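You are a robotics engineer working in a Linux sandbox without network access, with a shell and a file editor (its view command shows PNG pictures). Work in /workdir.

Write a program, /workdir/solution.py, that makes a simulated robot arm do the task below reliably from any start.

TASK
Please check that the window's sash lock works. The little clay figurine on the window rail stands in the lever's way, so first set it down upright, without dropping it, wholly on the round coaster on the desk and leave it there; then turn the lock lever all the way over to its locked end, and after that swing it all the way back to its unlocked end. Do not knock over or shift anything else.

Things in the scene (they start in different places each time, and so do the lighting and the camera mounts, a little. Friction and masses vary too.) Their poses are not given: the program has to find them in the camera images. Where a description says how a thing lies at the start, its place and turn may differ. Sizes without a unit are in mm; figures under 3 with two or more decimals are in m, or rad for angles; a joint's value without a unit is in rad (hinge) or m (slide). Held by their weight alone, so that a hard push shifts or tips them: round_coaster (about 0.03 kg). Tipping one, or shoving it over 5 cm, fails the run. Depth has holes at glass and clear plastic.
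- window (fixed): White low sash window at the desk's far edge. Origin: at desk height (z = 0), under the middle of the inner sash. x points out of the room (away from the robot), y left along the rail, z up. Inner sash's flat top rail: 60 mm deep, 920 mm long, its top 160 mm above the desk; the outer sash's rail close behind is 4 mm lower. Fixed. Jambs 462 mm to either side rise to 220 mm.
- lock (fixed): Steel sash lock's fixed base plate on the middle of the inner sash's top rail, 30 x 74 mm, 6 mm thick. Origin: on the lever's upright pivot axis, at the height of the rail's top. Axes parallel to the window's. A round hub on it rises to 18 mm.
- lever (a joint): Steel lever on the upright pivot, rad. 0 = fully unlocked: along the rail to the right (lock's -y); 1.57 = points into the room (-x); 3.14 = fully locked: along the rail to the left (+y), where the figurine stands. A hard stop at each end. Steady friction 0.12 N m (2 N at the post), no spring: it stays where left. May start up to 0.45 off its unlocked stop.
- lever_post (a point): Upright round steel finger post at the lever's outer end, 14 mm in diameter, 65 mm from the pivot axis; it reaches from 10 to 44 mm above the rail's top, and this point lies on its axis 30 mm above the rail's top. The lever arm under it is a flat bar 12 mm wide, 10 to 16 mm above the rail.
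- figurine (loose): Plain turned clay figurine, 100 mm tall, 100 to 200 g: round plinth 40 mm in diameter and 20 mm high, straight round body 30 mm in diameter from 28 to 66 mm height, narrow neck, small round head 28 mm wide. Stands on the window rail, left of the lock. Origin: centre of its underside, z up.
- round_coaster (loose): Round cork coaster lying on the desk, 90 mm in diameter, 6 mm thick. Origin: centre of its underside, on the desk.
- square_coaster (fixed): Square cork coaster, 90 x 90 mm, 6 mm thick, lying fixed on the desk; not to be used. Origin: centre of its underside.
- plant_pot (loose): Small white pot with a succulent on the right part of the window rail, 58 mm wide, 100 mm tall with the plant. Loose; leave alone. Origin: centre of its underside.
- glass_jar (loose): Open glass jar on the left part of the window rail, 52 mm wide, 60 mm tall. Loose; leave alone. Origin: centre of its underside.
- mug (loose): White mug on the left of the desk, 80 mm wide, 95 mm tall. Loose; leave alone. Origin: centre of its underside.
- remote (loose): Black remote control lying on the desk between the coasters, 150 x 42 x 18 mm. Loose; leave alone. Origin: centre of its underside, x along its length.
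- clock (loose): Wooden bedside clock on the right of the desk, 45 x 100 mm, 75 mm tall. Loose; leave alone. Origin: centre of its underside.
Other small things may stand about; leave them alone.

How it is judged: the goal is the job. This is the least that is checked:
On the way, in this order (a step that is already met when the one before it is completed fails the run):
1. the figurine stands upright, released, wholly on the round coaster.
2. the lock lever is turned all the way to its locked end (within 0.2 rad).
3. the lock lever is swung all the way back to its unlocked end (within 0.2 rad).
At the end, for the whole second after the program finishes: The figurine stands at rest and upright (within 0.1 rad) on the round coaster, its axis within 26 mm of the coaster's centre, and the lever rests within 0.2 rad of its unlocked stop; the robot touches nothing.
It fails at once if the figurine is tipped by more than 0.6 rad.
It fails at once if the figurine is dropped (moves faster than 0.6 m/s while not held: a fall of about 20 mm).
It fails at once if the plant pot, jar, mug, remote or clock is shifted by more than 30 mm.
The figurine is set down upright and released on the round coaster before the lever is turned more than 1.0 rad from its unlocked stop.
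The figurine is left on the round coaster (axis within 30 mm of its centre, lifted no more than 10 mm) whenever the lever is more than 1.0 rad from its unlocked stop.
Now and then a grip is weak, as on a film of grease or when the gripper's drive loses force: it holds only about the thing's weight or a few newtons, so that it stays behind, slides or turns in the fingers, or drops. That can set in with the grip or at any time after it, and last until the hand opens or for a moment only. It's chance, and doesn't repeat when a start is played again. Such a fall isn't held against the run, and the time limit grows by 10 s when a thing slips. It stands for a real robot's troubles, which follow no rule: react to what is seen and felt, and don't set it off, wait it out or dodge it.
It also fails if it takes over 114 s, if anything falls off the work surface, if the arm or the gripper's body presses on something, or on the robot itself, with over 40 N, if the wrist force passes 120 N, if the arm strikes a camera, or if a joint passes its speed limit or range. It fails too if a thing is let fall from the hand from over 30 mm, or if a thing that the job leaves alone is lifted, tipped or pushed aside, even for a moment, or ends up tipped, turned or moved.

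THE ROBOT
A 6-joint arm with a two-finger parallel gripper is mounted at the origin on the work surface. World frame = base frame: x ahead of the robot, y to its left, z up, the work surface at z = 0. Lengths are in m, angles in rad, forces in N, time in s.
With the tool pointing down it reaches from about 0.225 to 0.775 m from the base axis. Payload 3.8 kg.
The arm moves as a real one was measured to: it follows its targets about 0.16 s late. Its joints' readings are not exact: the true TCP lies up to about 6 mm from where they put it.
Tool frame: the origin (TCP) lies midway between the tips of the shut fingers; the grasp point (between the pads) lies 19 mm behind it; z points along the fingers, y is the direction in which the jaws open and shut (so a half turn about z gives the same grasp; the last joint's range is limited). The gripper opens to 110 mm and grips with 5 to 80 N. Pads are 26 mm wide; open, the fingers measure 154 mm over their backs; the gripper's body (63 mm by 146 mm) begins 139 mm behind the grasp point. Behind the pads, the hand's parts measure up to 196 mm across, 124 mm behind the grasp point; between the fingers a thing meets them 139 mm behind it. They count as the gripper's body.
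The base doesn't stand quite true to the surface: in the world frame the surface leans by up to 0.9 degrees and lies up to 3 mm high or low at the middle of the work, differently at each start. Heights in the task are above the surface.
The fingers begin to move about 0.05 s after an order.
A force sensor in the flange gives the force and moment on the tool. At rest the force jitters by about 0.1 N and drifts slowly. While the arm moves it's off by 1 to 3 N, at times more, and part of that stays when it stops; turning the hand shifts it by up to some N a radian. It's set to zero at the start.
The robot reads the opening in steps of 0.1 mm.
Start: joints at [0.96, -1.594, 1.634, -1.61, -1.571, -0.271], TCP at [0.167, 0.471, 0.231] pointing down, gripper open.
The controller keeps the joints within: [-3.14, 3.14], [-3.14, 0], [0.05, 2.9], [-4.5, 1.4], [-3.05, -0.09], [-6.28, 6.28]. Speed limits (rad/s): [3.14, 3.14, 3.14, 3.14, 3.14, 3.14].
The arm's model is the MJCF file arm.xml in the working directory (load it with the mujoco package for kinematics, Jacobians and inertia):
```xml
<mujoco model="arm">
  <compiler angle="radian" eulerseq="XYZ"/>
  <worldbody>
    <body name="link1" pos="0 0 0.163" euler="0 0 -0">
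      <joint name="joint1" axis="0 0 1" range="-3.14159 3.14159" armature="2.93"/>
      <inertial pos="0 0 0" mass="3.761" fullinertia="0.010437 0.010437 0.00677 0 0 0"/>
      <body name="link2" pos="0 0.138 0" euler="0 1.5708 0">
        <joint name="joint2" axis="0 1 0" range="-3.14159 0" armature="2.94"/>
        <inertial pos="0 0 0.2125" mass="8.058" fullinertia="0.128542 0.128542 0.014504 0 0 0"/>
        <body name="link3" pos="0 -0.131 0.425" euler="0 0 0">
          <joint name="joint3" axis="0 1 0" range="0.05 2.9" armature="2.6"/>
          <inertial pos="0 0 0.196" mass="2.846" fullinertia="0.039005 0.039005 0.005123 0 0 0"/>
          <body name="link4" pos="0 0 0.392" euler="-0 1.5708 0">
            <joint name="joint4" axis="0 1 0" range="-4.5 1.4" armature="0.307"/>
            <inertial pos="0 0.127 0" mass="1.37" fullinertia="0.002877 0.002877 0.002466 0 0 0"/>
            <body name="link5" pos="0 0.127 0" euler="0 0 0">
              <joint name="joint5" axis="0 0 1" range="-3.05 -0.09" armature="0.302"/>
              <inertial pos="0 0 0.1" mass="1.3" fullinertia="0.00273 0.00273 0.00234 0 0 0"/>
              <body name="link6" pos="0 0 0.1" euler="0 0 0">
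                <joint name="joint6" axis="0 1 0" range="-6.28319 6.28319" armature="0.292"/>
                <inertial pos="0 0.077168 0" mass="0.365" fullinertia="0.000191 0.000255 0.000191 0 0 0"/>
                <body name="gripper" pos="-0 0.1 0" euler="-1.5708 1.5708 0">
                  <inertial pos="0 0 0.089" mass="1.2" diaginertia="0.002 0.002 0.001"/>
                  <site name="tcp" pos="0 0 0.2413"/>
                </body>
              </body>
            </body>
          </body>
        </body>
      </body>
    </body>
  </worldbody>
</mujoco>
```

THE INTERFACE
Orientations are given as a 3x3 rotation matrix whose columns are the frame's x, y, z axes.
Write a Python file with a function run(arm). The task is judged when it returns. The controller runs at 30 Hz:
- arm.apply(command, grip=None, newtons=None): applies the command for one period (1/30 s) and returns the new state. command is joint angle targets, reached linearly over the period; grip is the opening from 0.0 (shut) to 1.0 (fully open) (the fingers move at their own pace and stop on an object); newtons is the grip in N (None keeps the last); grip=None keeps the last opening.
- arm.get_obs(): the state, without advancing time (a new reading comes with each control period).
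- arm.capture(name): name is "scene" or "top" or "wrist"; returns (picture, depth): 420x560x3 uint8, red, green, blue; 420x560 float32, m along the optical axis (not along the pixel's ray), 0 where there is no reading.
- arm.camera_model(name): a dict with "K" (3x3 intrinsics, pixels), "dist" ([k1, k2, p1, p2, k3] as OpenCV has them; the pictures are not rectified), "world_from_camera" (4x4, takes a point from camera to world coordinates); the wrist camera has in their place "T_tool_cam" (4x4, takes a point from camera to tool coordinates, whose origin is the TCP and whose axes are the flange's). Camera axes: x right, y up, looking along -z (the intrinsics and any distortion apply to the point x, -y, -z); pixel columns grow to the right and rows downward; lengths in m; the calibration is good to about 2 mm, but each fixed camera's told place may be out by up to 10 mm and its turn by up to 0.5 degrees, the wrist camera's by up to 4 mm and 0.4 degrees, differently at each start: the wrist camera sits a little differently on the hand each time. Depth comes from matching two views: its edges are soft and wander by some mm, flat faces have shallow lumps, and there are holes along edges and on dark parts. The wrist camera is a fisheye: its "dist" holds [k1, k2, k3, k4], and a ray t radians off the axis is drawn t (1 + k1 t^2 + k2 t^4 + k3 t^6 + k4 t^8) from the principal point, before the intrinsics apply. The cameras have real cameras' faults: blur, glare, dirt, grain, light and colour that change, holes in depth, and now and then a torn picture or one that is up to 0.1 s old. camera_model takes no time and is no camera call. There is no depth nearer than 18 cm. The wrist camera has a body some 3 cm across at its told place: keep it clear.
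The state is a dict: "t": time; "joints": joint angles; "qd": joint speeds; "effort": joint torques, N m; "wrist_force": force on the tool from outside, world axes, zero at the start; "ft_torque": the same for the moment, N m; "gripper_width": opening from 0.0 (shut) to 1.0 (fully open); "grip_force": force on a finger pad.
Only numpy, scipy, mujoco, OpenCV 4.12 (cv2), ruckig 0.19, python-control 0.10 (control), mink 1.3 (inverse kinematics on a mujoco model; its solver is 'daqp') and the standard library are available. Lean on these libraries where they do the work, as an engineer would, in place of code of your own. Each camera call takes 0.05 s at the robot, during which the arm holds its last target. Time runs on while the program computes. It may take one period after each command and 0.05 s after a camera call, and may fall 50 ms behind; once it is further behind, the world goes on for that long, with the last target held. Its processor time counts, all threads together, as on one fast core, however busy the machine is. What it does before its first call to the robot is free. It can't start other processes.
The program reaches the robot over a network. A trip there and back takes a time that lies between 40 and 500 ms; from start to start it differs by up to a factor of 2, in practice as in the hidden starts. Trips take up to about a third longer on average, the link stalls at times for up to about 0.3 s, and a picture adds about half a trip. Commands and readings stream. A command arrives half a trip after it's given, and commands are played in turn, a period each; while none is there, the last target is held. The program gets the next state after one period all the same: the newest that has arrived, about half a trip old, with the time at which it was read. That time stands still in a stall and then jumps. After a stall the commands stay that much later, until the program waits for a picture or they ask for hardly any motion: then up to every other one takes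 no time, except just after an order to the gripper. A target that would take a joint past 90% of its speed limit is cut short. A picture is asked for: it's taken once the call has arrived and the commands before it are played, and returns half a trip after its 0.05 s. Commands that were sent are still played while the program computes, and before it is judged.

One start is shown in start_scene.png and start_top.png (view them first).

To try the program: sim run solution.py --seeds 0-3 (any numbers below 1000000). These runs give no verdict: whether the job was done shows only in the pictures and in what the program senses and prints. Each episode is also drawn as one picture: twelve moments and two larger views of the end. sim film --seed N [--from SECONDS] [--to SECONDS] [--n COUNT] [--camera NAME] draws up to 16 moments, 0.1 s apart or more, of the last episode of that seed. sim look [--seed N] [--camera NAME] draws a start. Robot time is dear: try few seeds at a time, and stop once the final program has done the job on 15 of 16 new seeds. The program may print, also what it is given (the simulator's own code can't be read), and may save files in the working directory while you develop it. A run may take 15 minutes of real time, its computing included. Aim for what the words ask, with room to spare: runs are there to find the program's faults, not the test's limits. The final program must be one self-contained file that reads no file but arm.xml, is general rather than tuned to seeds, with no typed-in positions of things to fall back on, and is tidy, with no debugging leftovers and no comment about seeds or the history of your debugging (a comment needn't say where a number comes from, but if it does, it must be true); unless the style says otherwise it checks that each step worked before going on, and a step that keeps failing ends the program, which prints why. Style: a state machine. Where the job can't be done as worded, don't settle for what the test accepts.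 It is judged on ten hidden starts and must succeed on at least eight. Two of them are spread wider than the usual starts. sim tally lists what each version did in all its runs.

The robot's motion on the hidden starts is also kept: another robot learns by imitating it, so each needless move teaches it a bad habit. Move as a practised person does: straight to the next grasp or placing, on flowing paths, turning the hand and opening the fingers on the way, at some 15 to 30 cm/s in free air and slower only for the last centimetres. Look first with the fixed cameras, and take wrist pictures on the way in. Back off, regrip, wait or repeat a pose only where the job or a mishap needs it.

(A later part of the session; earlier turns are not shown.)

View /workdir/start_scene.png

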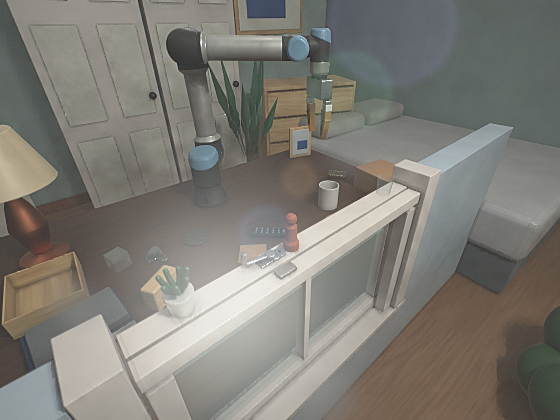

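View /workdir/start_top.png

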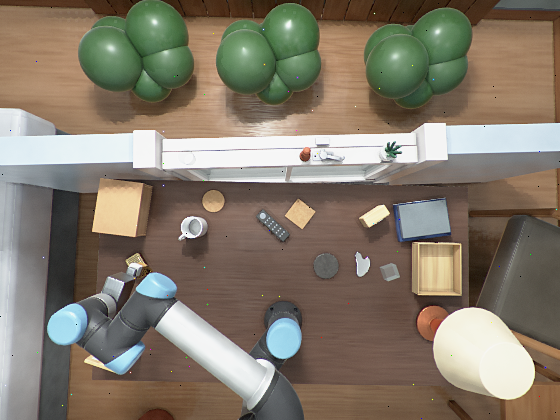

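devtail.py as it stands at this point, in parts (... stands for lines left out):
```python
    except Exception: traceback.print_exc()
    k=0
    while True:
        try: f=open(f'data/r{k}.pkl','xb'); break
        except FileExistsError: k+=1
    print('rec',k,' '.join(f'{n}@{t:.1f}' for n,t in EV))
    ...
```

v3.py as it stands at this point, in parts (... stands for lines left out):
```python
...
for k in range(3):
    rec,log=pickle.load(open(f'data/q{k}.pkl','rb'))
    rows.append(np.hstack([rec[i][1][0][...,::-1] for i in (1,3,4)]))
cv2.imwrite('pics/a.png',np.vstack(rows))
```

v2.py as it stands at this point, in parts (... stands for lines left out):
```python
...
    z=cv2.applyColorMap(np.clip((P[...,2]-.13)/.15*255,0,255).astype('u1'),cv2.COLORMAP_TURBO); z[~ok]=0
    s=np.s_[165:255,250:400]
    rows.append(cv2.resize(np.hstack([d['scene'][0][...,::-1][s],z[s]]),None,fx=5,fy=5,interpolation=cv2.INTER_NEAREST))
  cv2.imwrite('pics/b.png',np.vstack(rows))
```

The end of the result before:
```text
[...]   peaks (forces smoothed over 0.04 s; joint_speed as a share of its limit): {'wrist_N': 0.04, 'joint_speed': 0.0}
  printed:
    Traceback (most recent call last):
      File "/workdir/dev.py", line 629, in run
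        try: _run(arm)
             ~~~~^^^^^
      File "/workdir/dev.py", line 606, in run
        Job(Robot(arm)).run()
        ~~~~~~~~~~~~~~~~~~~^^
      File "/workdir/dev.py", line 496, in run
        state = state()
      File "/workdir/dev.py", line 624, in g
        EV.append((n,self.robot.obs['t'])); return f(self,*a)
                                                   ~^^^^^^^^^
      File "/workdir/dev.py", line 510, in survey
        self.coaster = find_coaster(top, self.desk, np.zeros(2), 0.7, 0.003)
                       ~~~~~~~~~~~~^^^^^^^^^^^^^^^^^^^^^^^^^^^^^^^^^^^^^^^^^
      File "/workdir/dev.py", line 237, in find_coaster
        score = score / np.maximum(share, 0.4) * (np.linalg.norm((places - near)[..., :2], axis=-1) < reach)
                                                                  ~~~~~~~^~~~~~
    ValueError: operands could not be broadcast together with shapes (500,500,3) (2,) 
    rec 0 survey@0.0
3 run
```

```bash
cd /workdir; rm data/r*; sed -i 's/np.zeros(2), 0.7/np.zeros(3), 0.7/' solution.py; sh go.sh 0-2; python -c "import matplotlib"
```

```text
seed 0: ran (25.07 s, 0.21 s of it while the program computed)
  peaks (forces smoothed over 0.04 s; joint_speed as a share of its limit): {'wrist_N': 41.96, 'joint_speed': 0.6}
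  printed:
    coaster 0.89 0.62 1.0 [0.447  0.171  0.0137]
    coaster 0.88 0.21 0.64 [-0.007  -0.002  -0.0025]
    Lock(pivot=array([0.6238, 0.0816, 0.1667]), yaw=np.float64(-0.0581611762410968), angle=np.float64(0.15871147465992602))
    0.011691855203619908
    Lock(pivot=array([0.624 , 0.0823, 0.1667]), yaw=np.float64(-0.0581611762410968), angle=np.float64(0.01782063019823274))
    rec 0 survey@0.0 approach_figurine@0.2 grasp_figurine@3.5 carry@5.3 set_down@7.7 approach_lever@11.2
seed 1: ran (26.27 s, 0.11 s of it while the program computed)
  peaks (forces smoothed over 0.04 s; joint_speed as a share of its limit): {'wrist_N': 39.81, 'joint_speed': 0.6}
  printed:
    coaster 0.98 0.42 1.0 [0.468  0.261  0.0018]
    coaster 0.96 0.19 0.54 [ 0.011  -0.011   0.0028]
    Lock(pivot=array([0.6162, 0.019 , 0.1574]), yaw=np.float64(0.06304257554575313), angle=np.float64(0.38703483289900104))
    0.011826244343891403
    Lock(pivot=array([0.6166, 0.02  , 0.1574]), yaw=np.float64(0.06304257554575313), angle=np.float64(-0.0023409545096894297))
    rec 1 survey@0.0 approach_figurine@0.3 grasp_figurine@3.8 carry@5.5 set_down@8.0 approach_lever@11.8
seed 2: ran (25.63 s, 0.12 s of it while the program computed)
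  peaks (forces smoothed over 0.04 s; joint_speed as a share of its limit): {'wrist_N': 44.61, 'joint_speed': 0.6}
  printed:
    coaster 0.86 0.4 1.0 [0.366  0.261  0.0143]
    coaster 0.96 0.25 0.64 [-0.007 -0.002 -0.005]
    Lock(pivot=array([0.6047, 0.0338, 0.1634]), yaw=np.float64(-0.06044736372823745), angle=np.float64(0.2776717596541285))
    0.011288687782805428
    Lock(pivot=array([0.6057, 0.0341, 0.1634]), yaw=np.float64(-0.06044736372823745), angle=np.float64(0.011404312486207002))
    rec 2 survey@0.0 approach_figurine@0.2 grasp_figurine@3.5 carry@5.2 set_down@7.9 approach_lever@11.4
seed 0 drawn, picture: /workdir/pics/film_19_0.png
seed 1 drawn, picture: /workdir/pics/film_19_1.png
seed 2 drawn, picture: /workdir/pics/film_19_2.png
3 run
```

```bash
cd /workdir; cat > pl.py <<'E'
import sys,pickle,numpy as np,matplotlib; matplotlib.use('Agg'); import matplotlib.pyplot as plt
import mujoco
m=mujoco.MjModel.from_xml_path('arm.xml');d=mujoco.MjData(m)
def fk(q):
    d.qpos[:]=q; mujoco.mj_kinematics(m,d); R=d.site_xmat[0].reshape(3,3); return np.r_[d.site_xpos[0],np.arctan2(R[1,0],R[0,0])],R.copy()
ks=sys.argv[1].split(','); t0,t1=map(float,sys.argv[2:4])
fig,ax=plt.subplots(4,len(ks),figsize=(18,13),squeeze=False)
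for j,k in enumerate(ks):
    L,REC,EV=pickle.load(open(f'data/r{k}.pkl','rb')); L=[l for l in L if t0<=l[0]<=t1]
    t=np.array([l[0] for l in L]); F=[fk(l[2]) for l in L]; P=np.array([f[0] for f in F])
    ax[0,j].plot(t,P[:,:3]); ax[0,j].plot(t,[l[1][:3] for l in L],':')
    ax[1,j].plot(t,[f[1].T@l[3] for f,l in zip(F,L)]); ax[1,j].set_title('tool F xyz')
    ax[2,j].plot(t,[l[5]*1e3 for l in L]); ax[2,j].plot(t,[l[6] for l in L]); ax[2,j].set_ylim(0,60)
    ax[3,j].plot(t,np.unwrap(P[:,3])); ax[3,j].plot(t,[l[1][3] for l in L],':')
    for a in ax[:,j]: a.grid()
plt.tight_layout();plt.savefig('pics/a.png',dpi=90)
E
python pl.py 0,1,2 3 26
cat > rv.py <<'E'
import sys,pickle,numpy as np,cv2
from solution import *
def load(k):
    L,REC,EV=pickle.load(open(f'data/r{k}.pkl','rb')); V=[]
    for n,t,d,T in REC:
        v=View.__new__(View); v.__dict__=dict(d); v.rgb=v.rgb.astype('f4'); v.name=n; v.t=t; v.T=T; V.append(v)
    return V
if __name__=='__main__':
    rows=[]
    for k in sys.argv[1].split(','):
        V=load(k); r=[]
        for i in map(int,sys.argv[2].split(',')):
            v=V[i]; z=cv2.applyColorMap(np.clip((v.depth-.17)/.2*255,0,255).astype('u1'),cv2.COLORMAP_TURBO); z[v.depth==0]=0
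            s=np.s_[140:290,220:340]; r+=[v.rgb[s][...,::-1].astype('u1'),z[s]]
        rows.append(np.hstack(r))
    cv2.imwrite('pics/b.png',cv2.resize(np.vstack(rows),None,fx=3,fy=3,interpolation=0))
E
python rv.py 0,1,2 2,3
```

View /workdir/pics/film_19_1.png

View /workdir/pics/a.png

View /workdir/pics/b.png

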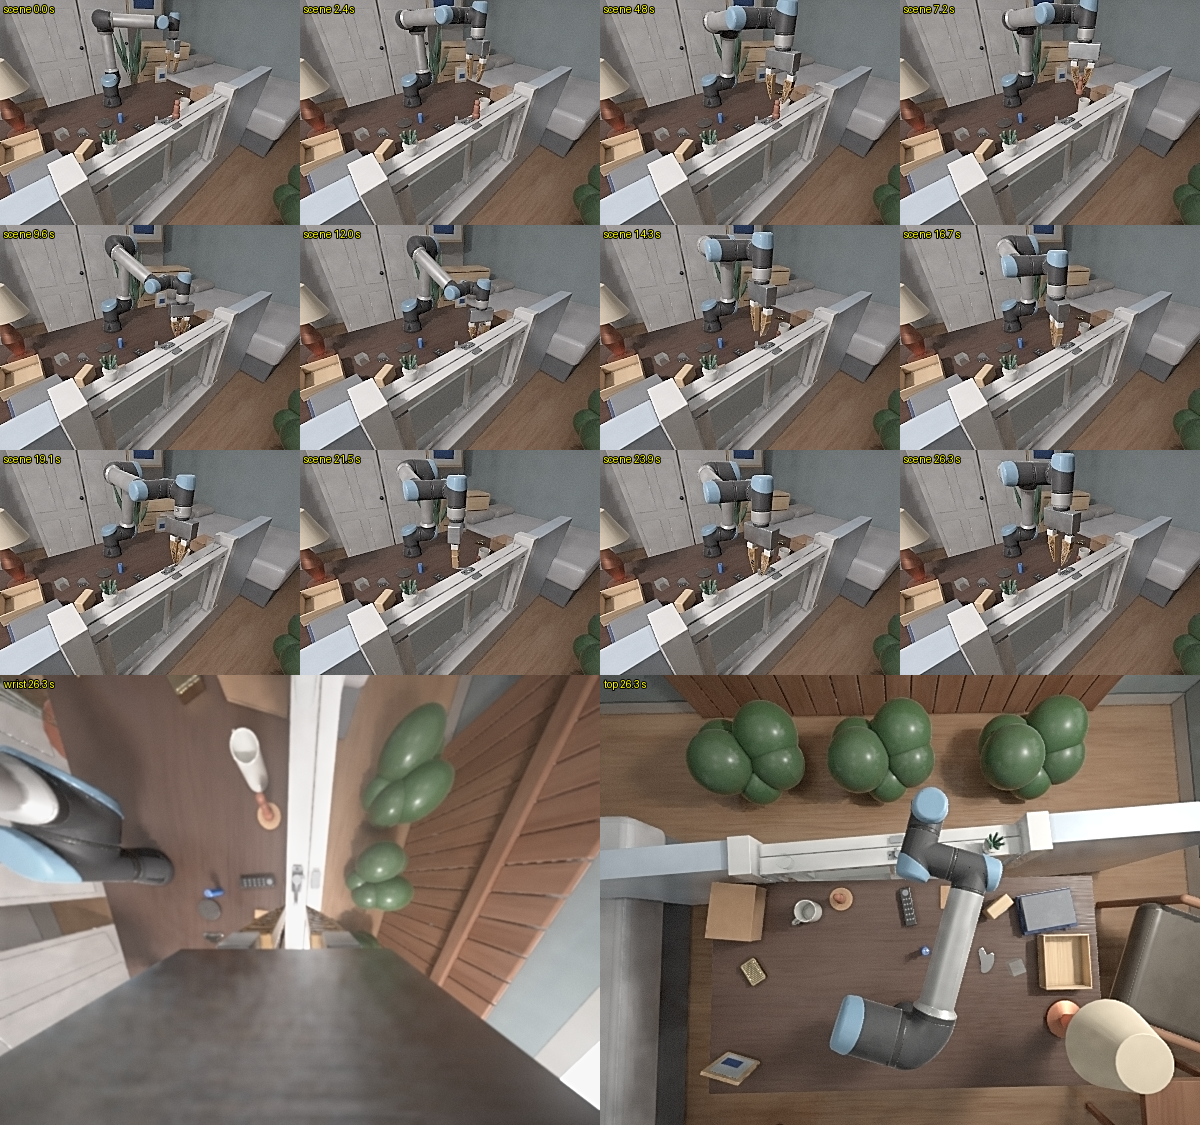

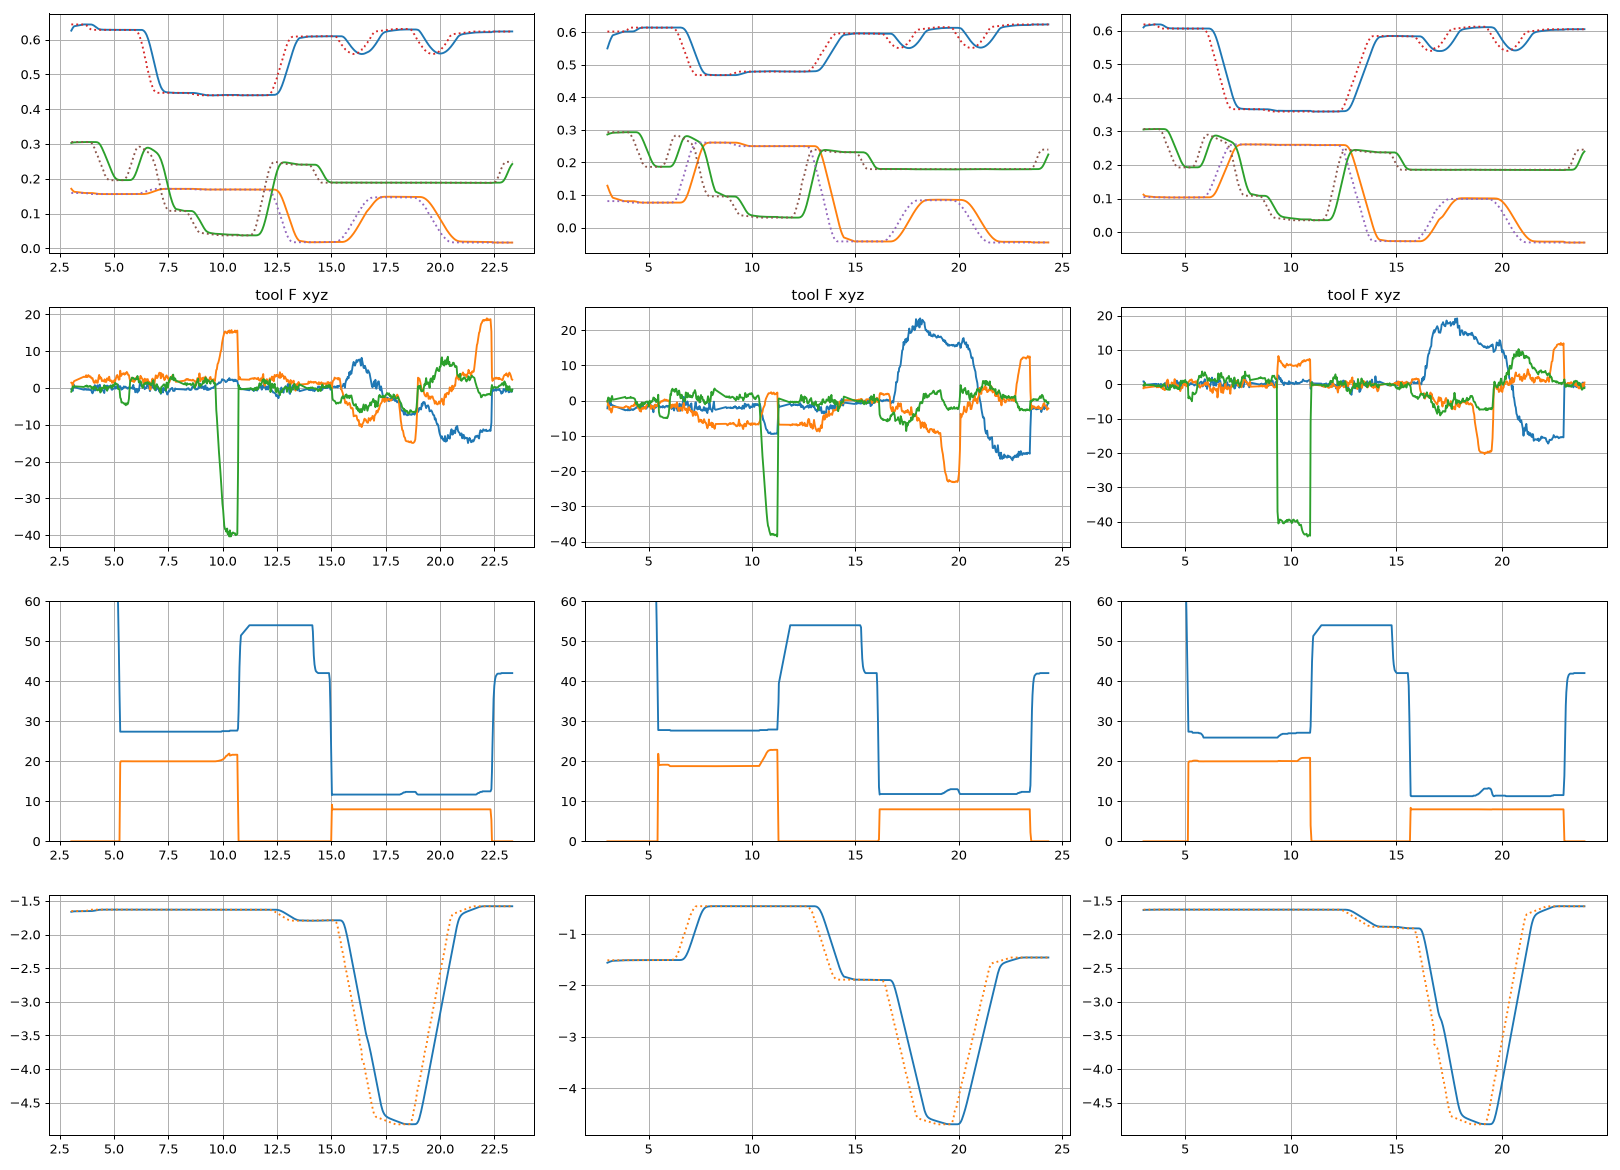

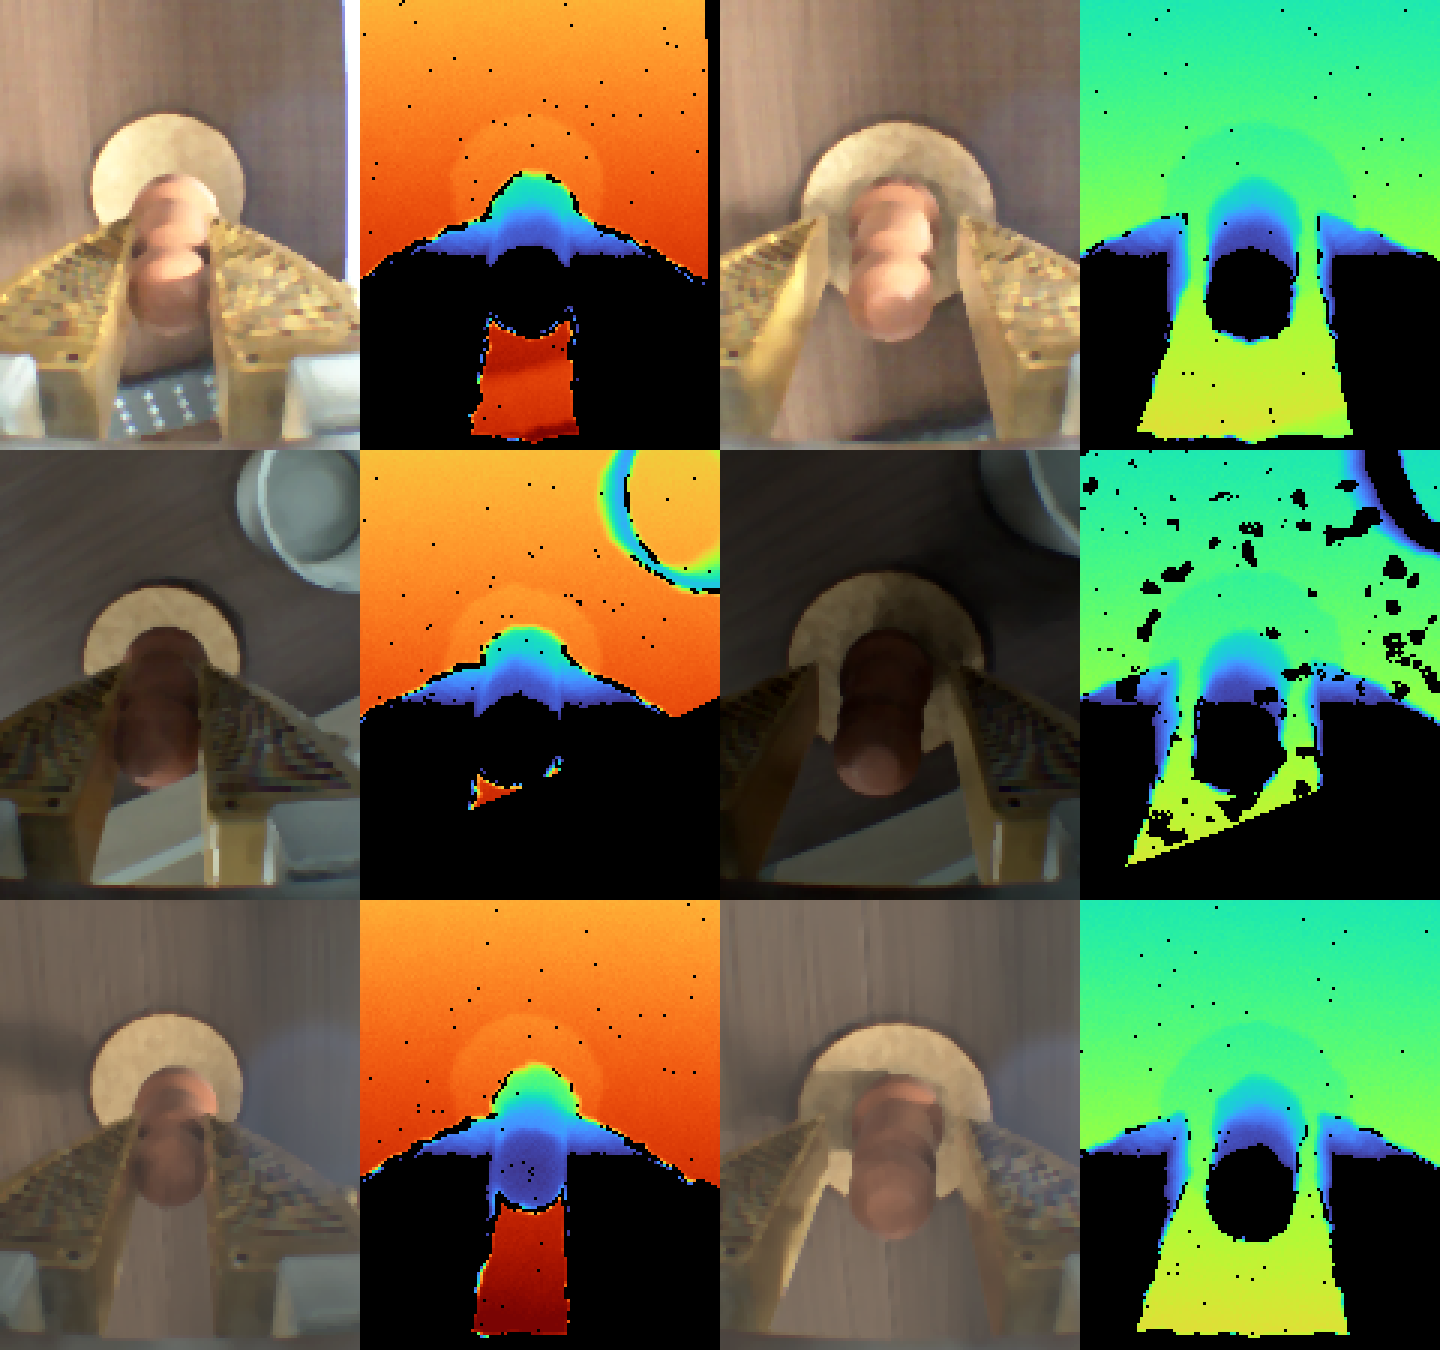

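```bash
cd /workdir; cp solution.py v1.py; python - <<'E'
s=open('solution.py').read()
s=s.replace('''A hand pose is (x, y, z, yaw) of the TCP with the tool pointing down; yaw is
the heading of the tool's x axis.''','''A hand pose is the TCP's (x, y, z), the heading of the tool's x axis (yaw) and
the turn about the jaws' axis (pitch, zero with the fingers pointing down).''')
a=s.index('# The handling.'); b=s.index('class Failure')
s=s[:a]+'''# The handling.
FAST, NEAR = 0.28, 0.15
LEVER_SPEED, LEVER_CREEP, LANDING_CREEP = 0.11, 0.008, 0.005
ACCELERATION, JERK, BRAKING = 0.8, 5.0, 1.5
FIGURINE_OPENING, NARROW_OPENING, POST_OPENING = 0.064, 0.052, 0.040
FIGURINE_GRIP, FIRM_GRIP, POST_GRIP = 20.0, 45.0, 6.0
PAD_GIVE = 0.0025           # a gripped thing reads this much narrower than it is
BODY_GRASP = 0.029          # TCP above the figurine's underside
POST_GRASP = 0.022          # TCP above the rail
ON_COASTER = 0.018          # the plinth overhangs the coaster from 0.025 off centre
AT_STOP = 0.08              # a lever this near to an end is at its stop
MOST_TRIES = 6


'''+s[b:]
s=s.replace('''def wrap(angle):
    return (angle + np.pi) % (2 * np.pi) - np.pi
''','''def frame(pose):
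    """The tool's 4 x 4 frame at a hand pose."""
    ahead, (c, s) = unit(pose[3]), unit(pose[4])[:2]
    result = np.eye(4)
    result[:3] = np.c_[c * ahead + s * UP, unit(pose[3] - np.pi / 2), s * ahead - c * UP, pose[:3]]
    return result


def raised(pose, height):
    return pose + np.array([0, 0, height, 0, 0])


def level_distance(a, b):
    return np.linalg.norm(a[..., :2] - b[..., :2], axis=-1)
''')
s=s.replace("height * UP, heading]","height * UP, heading, 0]")
s=s.replace('''        return np.arccos(np.clip(self.axis[2], -1, 1))
''','''        return np.arccos(np.clip(self.axis[2], -1, 1))

    @property
    def middle(self):
        return self.base + 0.046 * self.axis

    def moved(self, transform):
        return Figurine(transform[:3, :3] @ self.base + transform[:3, 3], transform[:3, :3] @ self.axis)
''')
s=s.replace("(np.linalg.norm((places - near)[..., :2], axis=-1) < reach)","(level_distance(places, near) < reach)")
a=s.index('def figurine_distance'); b=s.index('def lock_heights')
s=s[:a]+'''def figurine_distance(points, figurine):
    height = (points - figurine.base) @ figurine.axis
    radius = np.linalg.norm(points - figurine.base - np.outer(height, figurine.axis), axis=1)
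    return OUTLINE.query(np.c_[radius, height])[0]


def fit_figurine(points, guesses):
    """Fit the figurine's shape to depth points, from the most promising of some guesses."""
    if len(points) < 40:
        return None
    points = points[::len(points) // 200 + 1]
    guess = min(guesses, key=lambda g: np.minimum(figurine_distance(points, g), 0.008).sum())
    sideways = linalg.null_space(guess.axis[None])

    def posed(p):
        axis = guess.axis + sideways @ p[3:] / 0.05
        axis /= np.linalg.norm(axis)
        return Figurine(guess.base + p[:3] + 0.046 * (guess.axis - axis), axis)

    fit = optimize.least_squares(lambda p: figurine_distance(points, posed(p)), np.zeros(5),
                                 loss="soft_l1", f_scale=0.001, x_scale=0.005, ftol=1e-3, max_nfev=25)
    print('fit',len(points),np.mean(fit.fun < 0.0025).round(2),posed(fit.x).base,posed(fit.x).axis,fit.nfev) #DBG
    return posed(fit.x) if np.mean(fit.fun < 0.0025) > 0.7 else None


def clay_lump(view, desk, near, reach):
    """The points of the largest clay-red lump that rises from the desk or rail near a point."""
    points, rgb = view.cloud(centre=near, radius=reach)
    red, height = rgb[:, 0] - rgb[:, 1], desk.height(points)
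    points = points[(red > np.maximum(rgb[:, 1] - rgb[:, 2], 6)) & (height > (0.011 if view.fisheye else 0.02))
                    & (height < RAIL_HEIGHT + FIGURINE_HEIGHT + 0.015) & (points[:, 0] > 0.1)]
    if len(points) < 15:
        return None
    tree = spatial.cKDTree(points)
    seeds = points[::len(points) // 300 + 1]
    centre = seeds[tree.query_ball_point(seeds, 0.03, return_length=True).argmax()]
    around = points[tree.query_ball_point(centre, 0.09)]
    cells = np.floor((around - centre) / 0.008).astype(int) + 12
    filled = np.zeros((25, 25, 25), bool)
    filled[tuple(cells.T)] = True
    labels, _ = ndimage.label(ndimage.binary_dilation(filled), np.ones((3, 3, 3)))
    lump = around[labels[tuple(cells.T)] == labels[12, 12, 12]]
    return lump if len(lump) >= 15 else None


def find_figurine(view, desk, near):
    """The figurine, standing or lying, in a wrist picture taken from above it."""
    lump = clay_lump(view, desk, near, 0.1)
    if lump is None:
        return None
    head = np.median(lump[lump[:, 2] >= np.percentile(lump[:, 2], 85)], axis=0)
    guesses = [Figurine(head - 0.097 * UP, UP)]
    centre = lump.mean(axis=0)
    lengthwise = np.linalg.svd(lump - centre, full_matrices=False)[2][0]
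    for axis in (lengthwise, -lengthwise):
        guesses += [Figurine(centre - 0.011 * UP - along * axis, axis) for along in (0.035, 0.045, 0.055)]
    return fit_figurine(lump, guesses)


def figurine_in_hand(view, desk, tool, width, expected):
    """The figurine between the fingers, in the tool frame; it may have slid or turned there."""
    points, _ = view.cloud(centre=tool[:3, 3], radius=0.11)
    points = (points[desk.height(points) > COASTER_THICKNESS + 0.005] - tool[:3, 3]) @ tool[:3, :3]
    points = points[(np.abs(points[:, 1]) < width / 2 - 0.003) & (np.abs(points[:, 0]) < 0.07)]
    guesses = []
    for turn in np.linspace(-0.9, 0.9, 13):
        rotation = Rotation.from_rotvec([0, turn, 0])
        for slide in np.arange(0, 0.061, 0.005):
            pad = np.array([0, 0, -0.015])
            guesses.append(Figurine(pad + rotation.apply(expected.base - slide * expected.axis - pad),
                                    rotation.apply(expected.axis)))
    return fit_figurine(points, guesses)


'''+s[b:]
s=s.replace("from scipy import ndimage, optimize, spatial, stats","from scipy import linalg, ndimage, optimize, spatial, stats\nfrom scipy.spatial.transform import Rotation")
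s=s.replace("raised = lock_heights","lever = lock_heights").replace("raised.sum() < 60 or np.mean(np.abs(fit.fun[raised])","lever.sum() < 60 or np.mean(np.abs(fit.fun[lever])")
a=s.index('def sideways_error'); b=s.index('# ------------------------------------------------------------- state')
side=s[a:b]
a=s.index('def hand_clearance')
s=s[:a]+side+'''# -------------------------------------------------------------------- motion

def profile(distance, speed):
    """The share of a jerk-limited move that is done after each period."""
    request, move = InputParameter(1), Trajectory(1)
    request.target_position = [distance]
    request.max_velocity, request.max_acceleration, request.max_jerk = [speed], [ACCELERATION], [JERK]
    Ruckig(1).calculate(request, move)
    times = np.minimum(np.arange(1, move.duration / DT + 1) * DT, move.duration)
    return np.array([move.at_time(t)[0][0] for t in times]) / distance


def blend(start, legs):
    """Points along (goal, speed, overlap) legs; each next leg sets in overlap short of the goal."""
    metric = np.array([1, 1, 1, 0.15, 0.35])[:len(start)]
    parts, begin, previous = [], 0, np.asarray(start)
    for goal, speed, overlap in legs:
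        change = np.asarray(goal) - previous
        distance = np.linalg.norm(change * metric) + 1e-6
        shares = profile(distance, speed)
        parts.append((begin, shares, change))
        begin += np.argmax((1 - shares) * distance <= overlap + 1e-9) + 1
        previous = previous + change
    count = max(begin + len(shares) for begin, shares, _ in parts)
    return start + sum(np.outer(np.r_[np.zeros(begin), shares, np.ones(count - begin - len(shares))], change)
                       for begin, shares, change in parts)


class Kinematics:
    """The arm's model, for inverse kinematics and for the room that the arm takes up."""

    def __init__(self):
        model = mujoco.MjModel.from_xml_path("arm.xml")
        self.state = mink.Configuration(model)
        self.task = mink.FrameTask("tcp", "site", position_cost=1.0, orientation_cost=1.0)
        self.limits = [mink.ConfigurationLimit(model),
                       mink.VelocityLimit(model, {f"joint{i}": 2.5 for i in range(1, 7)})]

    def tool(self, joints):
        self.state.update(joints)
        return self.state.get_transform_frame_to_world("tcp", "site").as_matrix()

    def solve(self, joints, pose, steps=2, seconds=DT):
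        """The joints that come nearest to the pose in the given time."""
        self.state.update(joints)
        self.task.set_target(mink.SE3.from_matrix(frame(pose)))
        for _ in range(steps):
            velocity = mink.solve_ik(self.state, [self.task], seconds / steps, "daqp",
                                     damping=1e-6, limits=self.limits)
            self.state.integrate_inplace(velocity, seconds / steps)
        return self.state.q

    def spheres(self, joints, pose, opening):
        """Centres and radii that cover hand, camera and wrist; None if the pose is out of reach."""
        for between in np.linspace(np.r_[self.tool(joints)[:3, 3], -np.pi / 2, 0], pose, 3):
            joints = self.solve(joints, between, 3, 2.0)
        tool = self.tool(joints)
        wrist = [self.state.data.body(f"link{i}").xpos.copy() for i in (4, 5, 6)]
        if np.abs(tool - frame(pose)).max() > 0.005 or min(np.hypot(*p[:2]) for p in wrist) < 0.25:
            return None
        half = opening / 2
        hand = [(0, half + 0.1 * back, -back, 0.012) for back in np.arange(0.012, 0.12, 0.02)]
        hand += [(0, half + 0.02, -0.145, 0.025), (0, 0.042, -0.19, 0.038), (0, 0.042, -0.22, 0.038)]
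        hand += [(x, -y, z, r) for x, y, z, r in hand]
        hand = np.array(hand + [(-0.07, 0, -0.22, 0.03), (0, 0, -0.2, 0.038), (0, 0, -0.28, 0.05)])
        return np.vstack([hand[:, :3] @ tool[:3, :3].T + tool[:3, 3], wrist]), np.r_[hand[:, 3], [0.07] * 3]


class Clutter:
    """What stands on the desk, as the tops of columns that reach down to it."""

    def __init__(self, points, desk, hand):
        height = desk.height(points)
        is_robot = (height > 0.15) & (level_distance(points, hand) < 0.15)
        keep = (height > 0.015) & (height < 0.28) & ~is_robot
        self.tops = np.c_[points[keep, :2], height[keep]]

    def forget(self, place, radius):
        self.tops = self.tops[level_distance(self.tops, place) > radius]

    def add(self, points):
        self.tops = np.vstack([self.tops, points])

    def highest(self, place, radius):
        return self.tops[level_distance(self.tops, place) < radius, 2].max(initial=0.0)

    def room(self, centres, radii):
        """The least gap between some spheres and the columns."""
        tops = self.tops[level_distance(self.tops, centres[0]) < 0.45]
        over = np.maximum(centres[:, 2:] - tops[:, 2], 0)
        gaps = np.hypot(spatial.distance.cdist(centres[:, :2], tops[:, :2]), over) - radii[:, None]
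        return gaps.min(initial=1.0)

    def route(self, start, goal, rise=0.0, margin=0.03):
        """Legs up, across and down, the middle one as low as the things under it allow."""
        shares = np.linspace(0, 1, 15)
        needed = [self.highest(start + share * (goal - start), 0.07) + margin for share in shares]
        lowest = (start[2] + rise, goal[2])
        first, last = optimize.linprog([1, 1], A_ub=-np.c_[1 - shares, shares], b_ub=-np.array(needed),
                                       bounds=[(low, max(*lowest, *needed)) for low in lowest]).x
        return [(raised(start, first - start[2]), FAST, max(0.035, 0.35 * (first - start[2]))),
                (raised(goal, last - goal[2]), FAST, 0.07), (goal, FAST, 0)]


class Robot:
    """Drives the arm by hand poses and takes its pictures."""

    def __init__(self, arm):
        self.kinematics = Kinematics()
        self.arm = arm
        self.obs = arm.get_obs()
        self.joints = np.array(self.obs["joints"])
        tool = self.tool()
        self.pose = np.r_[tool[:3, 3], np.arctan2(tool[1, 0], tool[0, 0]), 0]
        self.opening, self.newtons = FULL_OPENING, FIGURINE_GRIP
        self.camera_shift = None

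    @property
    def width(self):
        return self.obs["gripper_width"] * FULL_OPENING

    @property
    def force(self):
        return np.asarray(self.obs["wrist_force"])

    def tool(self):
        return self.kinematics.tool(self.obs["joints"])

    def step(self, pose):
        self.pose = np.array(pose)
        self.joints = self.kinematics.solve(self.joints, pose)
        self.obs = self.arm.apply(self.joints, grip=self.opening / FULL_OPENING, newtons=self.newtons)

    def follow(self, path, until=None):
        """Play the poses; if the condition comes true, brake and return True."""
        for pose in path:
            stride = pose - self.pose
            self.step(pose)
            if until is not None and until():
                periods = int(np.linalg.norm(stride[:3]) / (BRAKING * DT * DT))
                for share in np.linspace(1, 0, periods + 2)[1:-1]:
                    self.step(self.pose + share * stride)
                return True
        return False

    def move(self, *legs, until=None):
        return self.follow(blend(self.pose, legs), until)

    def wait(self, seconds, until=None):
        return self.follow([self.pose] * round(seconds / DT), until)

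    def grip(self, newtons):
        """Shut the fingers until they stop, and return the width of what they hold."""
        self.opening, self.newtons = 0.0, newtons
        start, widths = self.width, {}

        def stopped():
            widths[self.obs["t"]] = self.width
            last = list(widths.values())[-3:]
            return len(last) == 3 and np.ptp(last) < 0.0004 and last[-1] < start - 0.005

        self.wait(2.5, stopped)
        return self.width + PAD_GIVE

    def look(self, name):
        if name != "wrist":
            picture, depth = self.arm.capture(name)
            model = self.arm.camera_model(name)
            return View(picture, depth, model, model["world_from_camera"])
        # The arm trails its targets and a picture may be a little old, so it must have settled.
        for _ in range(3):
            self.wait(0.2)
            picture, depth = self.arm.capture(name)
            self.obs = self.arm.get_obs()
            if np.linalg.norm(self.tool()[:3, 3] - self.pose[:3]) < 0.0015:
                break
        model = self.arm.camera_model(name)
        mount = np.array(model["T_tool_cam"])
        if self.camera_shift is None:
            self.camera_shift = sideways_error(View(picture, depth, model, mount))
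        mount[1, 3] -= self.camera_shift
        return View(picture, depth, model, self.tool() @ mount)


class Touch:
    """Tells when a pushing force has risen above what it was shortly before contact."""

    def __init__(self, threshold):
        self.threshold, self.free, self.recent = threshold, [], []

    def felt(self, push, gap):
        """Take the force against the motion and the measured way left to the expected contact."""
        self.recent = [*self.recent[-2:], push]
        if gap > 0.004 or len(self.free) < 3:
            self.free = [*self.free[-14:], push]
        rise = np.mean(self.recent) - np.median(self.free)
        return rise > (self.threshold if gap < 0.008 else 3 * self.threshold)


# ------------------------------------------------------------- state machine

class Job:
    """Each state does one step, checks it, and returns the state to go to next."""

    def __init__(self, robot):
        self.robot = robot
        self.desk = self.rail = self.clutter = self.coaster = self.figurine = self.lock = None
        self.held = None                    # the figurine in the tool frame
        self.ends = [np.pi, 0.0]            # the lever's stops that are still to be reached
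        self.troubles = Counter()

    def run(self):
        state = self.survey
        while state is not None:
            state = state()

    def retry(self, state, trouble):
        """Report a trouble and go to the state that deals with it, unless it keeps coming back."""
        self.troubles[trouble] += 1
        if self.troubles[trouble] >= MOST_TRIES:
            raise Failure(f"{trouble}, {MOST_TRIES} times")
        print(f"{self.robot.obs['t']:.1f} s: {trouble}")
        return state

    def roomiest(self, poses, opening, effort):
        """Of some hand poses, the one of least effort that keeps clear of the things about."""
        best, least = None, np.inf
        for pose in sorted(poses, key=effort):
            if effort(pose) >= least:
                break
            spheres = self.robot.kinematics.spheres(self.robot.joints, pose, opening)
            room = -1.0 if spheres is None else self.clutter.room(*spheres)
            cost = effort(pose) + 150 * max(0.025 - room, 0)
            if room > -0.004 and cost < least:
                best, least = pose, cost
                print('roomy',pose,round(room,3)) #DBG
        if best is None:
            raise Failure("there is no room for the hand round the figurine or the coaster")
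        return best

    def over_coaster(self, yaw):
        """The hand pose in which the held figurine stands upright on the coaster's centre."""
        pitch = np.arctan2(self.held.axis[0], -self.held.axis[2])
        pose = np.array([0, 0, 0, yaw, pitch if abs(pitch) > 0.1 else 0.0])
        pose[:3] = self.coaster - self.held.moved(frame(pose)).base
        return pose

    def placing_pose(self):
        yaw = self.robot.pose[3]
        yaws = [y for y in yaw + np.linspace(-np.pi, np.pi, 25) if abs(y + np.pi / 2) < np.pi + 0.2]
        return self.roomiest(map(self.over_coaster, yaws), NARROW_OPENING, lambda pose: abs(pose[3] - yaw))

    def is_placed(self, figurine):
        return (figurine.tilt < 0.2 and level_distance(figurine.base, self.coaster) < ON_COASTER
                and abs(figurine.base[2] - self.coaster[2]) < 0.006)

    def relocate_coaster(self, view):
        coaster = find_coaster(view, self.desk, self.coaster, 0.04, 0.0015)
        self.coaster = self.desk.at(self.coaster, COASTER_THICKNESS) if coaster is None else coaster

    # The states.

    def survey(self):
        """Find the desk, the rail, the coaster and the figurine with the fixed cameras."""
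        top = self.robot.look("top")
        points, _ = top.cloud(stride=2)
        self.desk = find_desk(points)
        self.rail = self.desk and find_rail(points, self.desk)
        if self.rail is None:
            return self.retry(self.survey, "the window rail is not to be seen")
        self.coaster = find_coaster(top, self.desk, np.zeros(3), 0.7, 0.003)
        if self.coaster is None:
            return self.retry(self.survey, "the round coaster is not to be seen")
        place = spot_figurine(top, self.rail)
        if place is None:
            place = spot_figurine(self.robot.look("scene"), self.rail)
        if place is None:
            return self.retry(self.survey, "the figurine is not to be seen on the rail")
        self.figurine = Figurine(place, UP)
        self.clutter = Clutter(points, self.desk, self.robot.pose)
        self.clutter.forget(place, 0.035)
        return self.approach_figurine

    def approach_figurine(self):
        """Stop just above the figurine and measure it, and the lock while it is beside it."""
        robot, before = self.robot, self.figurine
        robot.opening = FIGURINE_OPENING
        hover = np.r_[before.middle + 0.095 * UP, self.rail.yaw - np.pi / 2, 0]
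        hover[2] = max(hover[2], self.clutter.highest(hover, 0.1) + 0.03)
        robot.move(*self.clutter.route(robot.pose, hover))
        view = robot.look("wrist")
        self.desk = find_desk(view.cloud(stride=4)[0]) or self.desk
        figurine = find_figurine(view, self.desk, before.middle)
        if figurine is None:
            return self.retry(self.search, "the wrist camera does not find the figurine")
        self.figurine = figurine
        if self.lock is None:
            self.rail = refine_rail(view, self.rail, figurine.base) or Rail(figurine.base, self.rail.yaw)
            beside = figurine.base - 0.075 * self.rail.axes[1]
            self.lock = find_lock(view, self.rail, beside, 0.05) or Lock(beside, self.rail.yaw, 0.2)
            return self.grasp_figurine
        self.relocate_coaster(view)
        if self.is_placed(figurine):
            return self.approach_lever
        if figurine.tilt > 0.3 and level_distance(figurine.middle, before.middle) > 0.012:
            return self.retry(self.approach_figurine, "the figurine has not come to rest")
        points, _ = view.cloud(2, figurine.middle, 0.1)
        self.clutter.forget(figurine.middle, 0.07)
        self.clutter.add(points[(self.desk.height(points) > 0.012) & (points[:, 2] < robot.pose[2] - 0.02)
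                                & (figurine_distance(points, figurine) > 0.008)])
        return self.grasp_figurine

    def grasp_poses(self):
        """Ways to take the body: from above if it stands, leaning over its head if it lies."""
        figurine, yaw = self.figurine, self.robot.pose[3]
        if figurine.tilt < 0.3:
            tcp = figurine.middle + (BODY_GRASP - 0.046) * UP
            return [np.r_[tcp, yaw + turn, 0] for turn in np.linspace(-np.pi / 2, np.pi / 2, 7)]
        heading, poses = np.arctan2(figurine.axis[1], figurine.axis[0]), []
        for side, turn in ((-1, 0), (1, np.pi)):
            for lean in np.array([0.5, 0.4, 0.3, 0.2]) * figurine.tilt:
                pose = np.r_[figurine.middle, yaw + (heading + turn - yaw + np.pi) % (2 * np.pi) - np.pi, side * lean]
                pose[:3] += 0.009 * frame(pose)[:3, 2]
                poses.append(pose)
        return poses

    def grasp_figurine(self):
        robot, yaw = self.robot, self.robot.pose[3]
        if self.figurine.tilt > 0.3:
            robot.opening = NARROW_OPENING
        pose = self.roomiest(self.grasp_poses(), robot.opening,
                             lambda p: 0.2 * abs(p[3] - yaw) - 3 * abs(p[4]))
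        robot.move((np.r_[pose[:2], robot.pose[2], pose[3], 0], FAST, 0.01), (pose, NEAR, 0))
        if abs(robot.grip(FIGURINE_GRIP) - BODY_WIDTH) > 0.005:
            return self.retry(self.back_off, "the fingers did not shut on the figurine's body")
        self.held = self.figurine.moved(np.linalg.inv(frame(pose)))
        self.held.base[1] = self.held.axis[1] = 0.0
        if self.figurine.tilt < 0.3:
            self.held = Figurine(BODY_GRASP * UP, -UP)
        return self.carry

    def watch_grip(self):
        """A condition that squeezes harder when the figurine slides, and is true when it is gone."""
        robot, width = self.robot, self.robot.width

        def lost():
            if robot.width < width - 0.0006:
                robot.newtons = FIRM_GRIP
            return robot.width < 0.016

        return lost

    def carry(self):
        """Lift the figurine straight up by its own height, and bring it over the coaster."""
        robot, start = self.robot, self.robot.pose
        landed = self.placing_pose()
        rise = max(FIGURINE_HEIGHT, 0.27 - start[2] if start[4] else 0)
        legs = self.clutter.route(start, raised(landed, 0.075), rise, margin=0.09)
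        if not robot.move(*legs, until=self.watch_grip()):
            return self.aim
        left_behind = level_distance(robot.tool()[:3, 3], start) < 0.02 and not start[4]
        return self.retry(self.approach_figurine if left_behind else self.search,
                          "the figurine slipped out of the fingers")

    def aim(self):
        """Measure the coaster, and how the figurine sits in the fingers now."""
        robot = self.robot
        view = robot.look("wrist")
        self.desk = find_desk(view.cloud(stride=4)[0]) or self.desk
        self.relocate_coaster(view)
        self.held = figurine_in_hand(view, self.desk, robot.tool(), BODY_WIDTH, self.held) or self.held
        return self.set_down

    def set_down(self):
        """Lower the figurine until the coaster is felt to carry it."""
        robot, lost, touch = self.robot, self.watch_grip(), Touch(3.5)
        landed = self.over_coaster(robot.pose[3])
        if abs(landed[4] - robot.pose[4]) > 0.2:
            landed = self.placing_pose()
        touched = robot.move(
            (np.r_[landed[:2], robot.pose[2], landed[3:]], NEAR, 0.025),
            (raised(landed, 0.002), NEAR, 0.001), (raised(landed, -0.012), LANDING_CREEP, 0),
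            until=lambda: lost() or touch.felt(robot.force[2], robot.tool()[2, 3] - landed[2]))
        gap = robot.tool()[2, 3] - landed[2]
        print('landed',touched,round(gap,4),round(robot.pose[2]-landed[2],4)) #DBG
        if lost():
            return self.retry(self.back_off, "the figurine slipped out of the fingers")
        if not touched:
            print("The coaster was not felt; the figurine is low enough to be let go.")
        return self.release

    def release(self):
        """Open the fingers and see that the figurine stands on the coaster by itself."""
        robot = self.robot
        robot.opening = NARROW_OPENING
        robot.wait(0.1)
        view, tool = robot.look("wrist"), robot.tool()
        seen = figurine_in_hand(view, self.desk, tool, NARROW_OPENING - 0.006, self.held)
        self.figurine = (seen or self.held).moved(tool)
        self.relocate_coaster(view)
        print('placed',self.figurine.base-self.coaster,self.figurine.tilt) #DBG
        if seen is None or not self.is_placed(self.figurine):
            return self.retry(self.back_off, "the figurine is not seen standing on the coaster")
        self.clutter.add(self.coaster + FIGURINE_HEIGHT * UP)
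        return self.approach_lever

    def back_off(self):
        """Open the fingers and lift them clear of the figurine."""
        robot = self.robot
        robot.opening = NARROW_OPENING
        robot.wait(0.2)
        robot.move((raised(robot.pose, 0.13), FAST, 0))
        return self.search

    def search(self):
        """Find a figurine that has got away: with the wrist camera, or else the fixed ones."""
        robot = self.robot
        robot.opening = FIGURINE_OPENING
        for name in ("wrist", "top", "scene"):
            view = robot.look(name)
            lump = clay_lump(view, self.desk, robot.pose[:3], 0.45)
            if lump is None:
                continue
            centre = np.median(lump, axis=0)
            found = find_figurine(view, self.desk, centre) if view.fisheye else Figurine(centre - 0.04 * UP, UP)
            if found is not None:
                self.figurine = found
                return self.approach_figurine
        lookout = np.r_[robot.pose[:2], 0.35, -np.pi / 2 - np.sign(robot.pose[3] + np.pi / 2 + 0.5) * np.pi / 2, 0]
        robot.move(*self.clutter.route(robot.pose, lookout))
        return self.retry(self.search, "the figurine is nowhere to be seen")

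    def approach_lever(self):
        """Stop just above the lever's post and measure the lock."""
        robot = self.robot
        misses = self.troubles["the wrist camera does not find the lock"]
        hover = self.lock.hand(self.lock.angle, POST_HEIGHT + 0.03 + 0.015 * misses)
        if level_distance(robot.pose, hover) < 0.05:
            robot.opening = POST_OPENING
            robot.move((hover, FAST, 0))
        else:
            rise = 0.2 if robot.pose[4] else 0.12
            robot.move(*self.clutter.route(robot.pose, hover, min(rise, max(0.26 - robot.pose[2], 0))))
            robot.opening = POST_OPENING
        view = robot.look("wrist")
        rail = refine_rail(view, self.rail, self.lock.pivot) or self.rail
        lock = find_lock(view, rail, self.lock.pivot, 0.04)
        print(lock) #DBG
        if lock is None:
            return self.retry(self.approach_lever, "the wrist camera does not find the lock")
        self.lock = lock
        if self.ends and abs(lock.angle - self.ends[0]) < AT_STOP:
            self.ends.pop(0)
        if not self.ends and lock.angle > AT_STOP:
            self.ends = [0.0]
            return self.retry(self.grasp_post, "the lever did not stay at its unlocked end")
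        return self.grasp_post if self.ends else None

    def grasp_post(self):
        robot, pose = self.robot, self.lock.hand(self.lock.angle, POST_GRASP)
        robot.move((np.r_[pose[:2], robot.pose[2], pose[3:]], NEAR, 0.015), (pose, NEAR, 0))
        if abs(robot.grip(POST_GRIP) - POST_WIDTH) > 0.004:
            return self.retry(self.leave_lever, "the fingers did not shut on the lever's post")
        return self.swing

    def swing(self):
        """Lead the post round the pivot, the hand turning with it, until the stop is felt."""
        robot, lock, end, touch = self.robot, self.lock, self.ends[0], Touch(4.5)
        sense = 1.0 if end > np.pi / 2 else -1.0

        def angle_now():
            turn = lock.heading(np.pi / 2) - np.arctan2(*robot.tool()[1::-1, 0])
            return np.pi / 2 + (turn + np.pi) % (2 * np.pi) - np.pi

        def stopped():
            angle = angle_now()
            ahead = sense * unit(lock.heading(angle) - np.pi / 2)
            gap = sense * (end - angle) * LEVER_LENGTH
            pushed = touch.felt(-robot.force @ ahead, gap)
            return robot.width < 0.005 or np.linalg.norm(robot.force) > 40 or (pushed and gap < 0.03)

        start = lock.heading(0) - robot.pose[3]
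        arc = blend([start * LEVER_LENGTH], [([end * LEVER_LENGTH - sense * 0.001], LEVER_SPEED, 0.001),
                                             ([end * LEVER_LENGTH + sense * 0.009], LEVER_CREEP, 0)])
        felt = robot.follow([lock.hand(a, POST_GRASP) for a in arc[:, 0] / LEVER_LENGTH], stopped)
        lock.angle = angle_now()
        print('swing',felt,round(lock.angle-end,3),robot.width) #DBG
        if not felt or robot.width < 0.005 or sense * (end - lock.angle) > AT_STOP:
            return self.retry(self.leave_lever, "the lever was not felt to reach its stop")
        self.ends.pop(0)
        return self.swing if self.ends else self.leave_lever

    def leave_lever(self):
        """Let go of the post; the look from above then tells where the lever stands."""
        self.robot.opening = POST_OPENING
        self.robot.wait(0.15)
        return self.approach_lever


def run(arm):
    try:
        Job(Robot(arm)).run()
    except Failure as failure:
        print(f"Stopped: {failure}.")
    else:
        print("Done: the figurine stands on the coaster, and the lock was locked and unlocked.")
'''
open('solution.py','w').write(s)
E
cat > t4.py <<'E'
from rv import *
import time
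np.set_printoptions(precision=4,suppress=True)
for k in range(3):
    V=load(k); P=V[0].cloud(2)[0]; desk=find_desk(P); rail=find_rail(P,desk); f=spot_figurine(V[0],rail)
    t=time.time(); dk=find_desk(V[1].cloud(4)[0]); F=find_figurine(V[1],dk,f+.046*UP); print(time.time()-t)
    import v1; r=refine_rail(V[1],rail,f); print(v1.fit_standing(V[1],np.r_[f[:2],r.origin[2]]).base)
    for i,w in ((2,.03),(3,.046)):
        t=time.time();dk=find_desk(V[i].cloud(4)[0]); figurine_in_hand(V[i],dk,V[i].T,w,Figurine(BODY_GRASP*UP,-UP)); print(time.time()-t)
    c=find_coaster(V[0],desk,np.zeros(3),.7,.003)
    C=Clutter(P,desk,np.array([.167,.471])); K=Kinematics(); t=time.time()
    for y in np.arange(-3.14,.1,.52): print(round(C.room(*K.spheres(np.array([0,-1.5,1.6,-1.6,-1.57,-1.6]),np.r_[c+.029*UP,y,0],.052)),3),end=' ')
    print(time.time()-t, len(C.tops))
    print(C.route(np.array([.167,.471,.231,-1.9,0]),np.r_[f+.14*UP,-1.6,0]))
E
python t4.py
```

```text
fit 153 0.93 [0.6259 0.1556 0.1654] [0.0197 0.0053 0.9998] 7
0.04199075698852539
[0.6281 0.1559 0.1667]
fit 179 0.91 [-0.0001  0.0012  0.0307] [-0.0129 -0.0228 -0.9997] 6
0.07598328590393066
fit 196 0.9 [-0.0003  0.0001  0.0248] [-0.0012 -0.0049 -1.    ] 6
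0.09970998764038086
coaster 0.89 0.62 1.0 [0.447  0.171  0.0137]
0.079 0.086 0.092 0.091 0.099 0.087 0.082 0.04312491416931152 7293
[(array([ 0.167,  0.471,  0.231, -1.9  ,  0.   ]), 0.28, 0.035), (array([ 0.6437,  0.1591,  0.3056, -1.6   ,  0.    ]), 0.28, 0.07), (array([ 0.6437,  0.1591,  0.3056, -1.6   ,  0.    ]), 0.28, 0)]
fit 195 0.91 [0.6135 0.0738 0.1581] [0.0134 0.0299 0.9995] 6
0.029722929000854492
[0.614  0.0766 0.1574]
fit 169 0.91 [0.0007 0.0008 0.0293] [-0.0289 -0.0164 -0.9994] 5
0.08960556983947754
fit 168 0.92 [ 0.0011 -0.0003  0.0248] [-0.0156 -0.003  -0.9999] 9
0.11185455322265625
coaster 0.98 0.42 1.0 [0.468  0.261  0.0018]
0.055 0.052 0.036 0.03 0.035 0.049 0.055 0.04121518135070801 5887
[(array([ 0.167 ,  0.471 ,  0.2357, -1.9   ,  0.    ]), 0.28, 0.035), (array([ 0.6019,  0.0812,  0.2929, -1.6   ,  0.    ]), 0.28, 0.07), (array([ 0.6019,  0.0812,  0.2929, -1.6   ,  0.    ]), 0.28, 0)]
fit 160 0.91 [0.6063 0.1044 0.1623] [-0.0014 -0.0174  0.9998] 7
0.03782463073730469
[0.6061 0.1031 0.1634]
fit 189 0.95 [-0.0008 -0.0002  0.0502] [ 0.0066  0.0092 -0.9999] 4
0.09720373153686523
fit 178 0.97 [-0.0014 -0.0019  0.0262] [ 0.0143  0.0084 -0.9999] 9
0.11176037788391113
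coaster 0.86 0.4 1.0 [0.366  0.261  0.0143]
0.029 0.028 0.032 0.04 0.044 0.036 0.029 0.046083688735961914 6985
[(array([ 0.167,  0.471,  0.231, -1.9  ,  0.   ]), 0.28, 0.035), (array([ 0.6185,  0.1041,  0.307 , -1.6   ,  0.    ]), 0.28, 0.07), (array([ 0.6185,  0.1041,  0.307 , -1.6   ,  0.    ]), 0.28, 0)]
```

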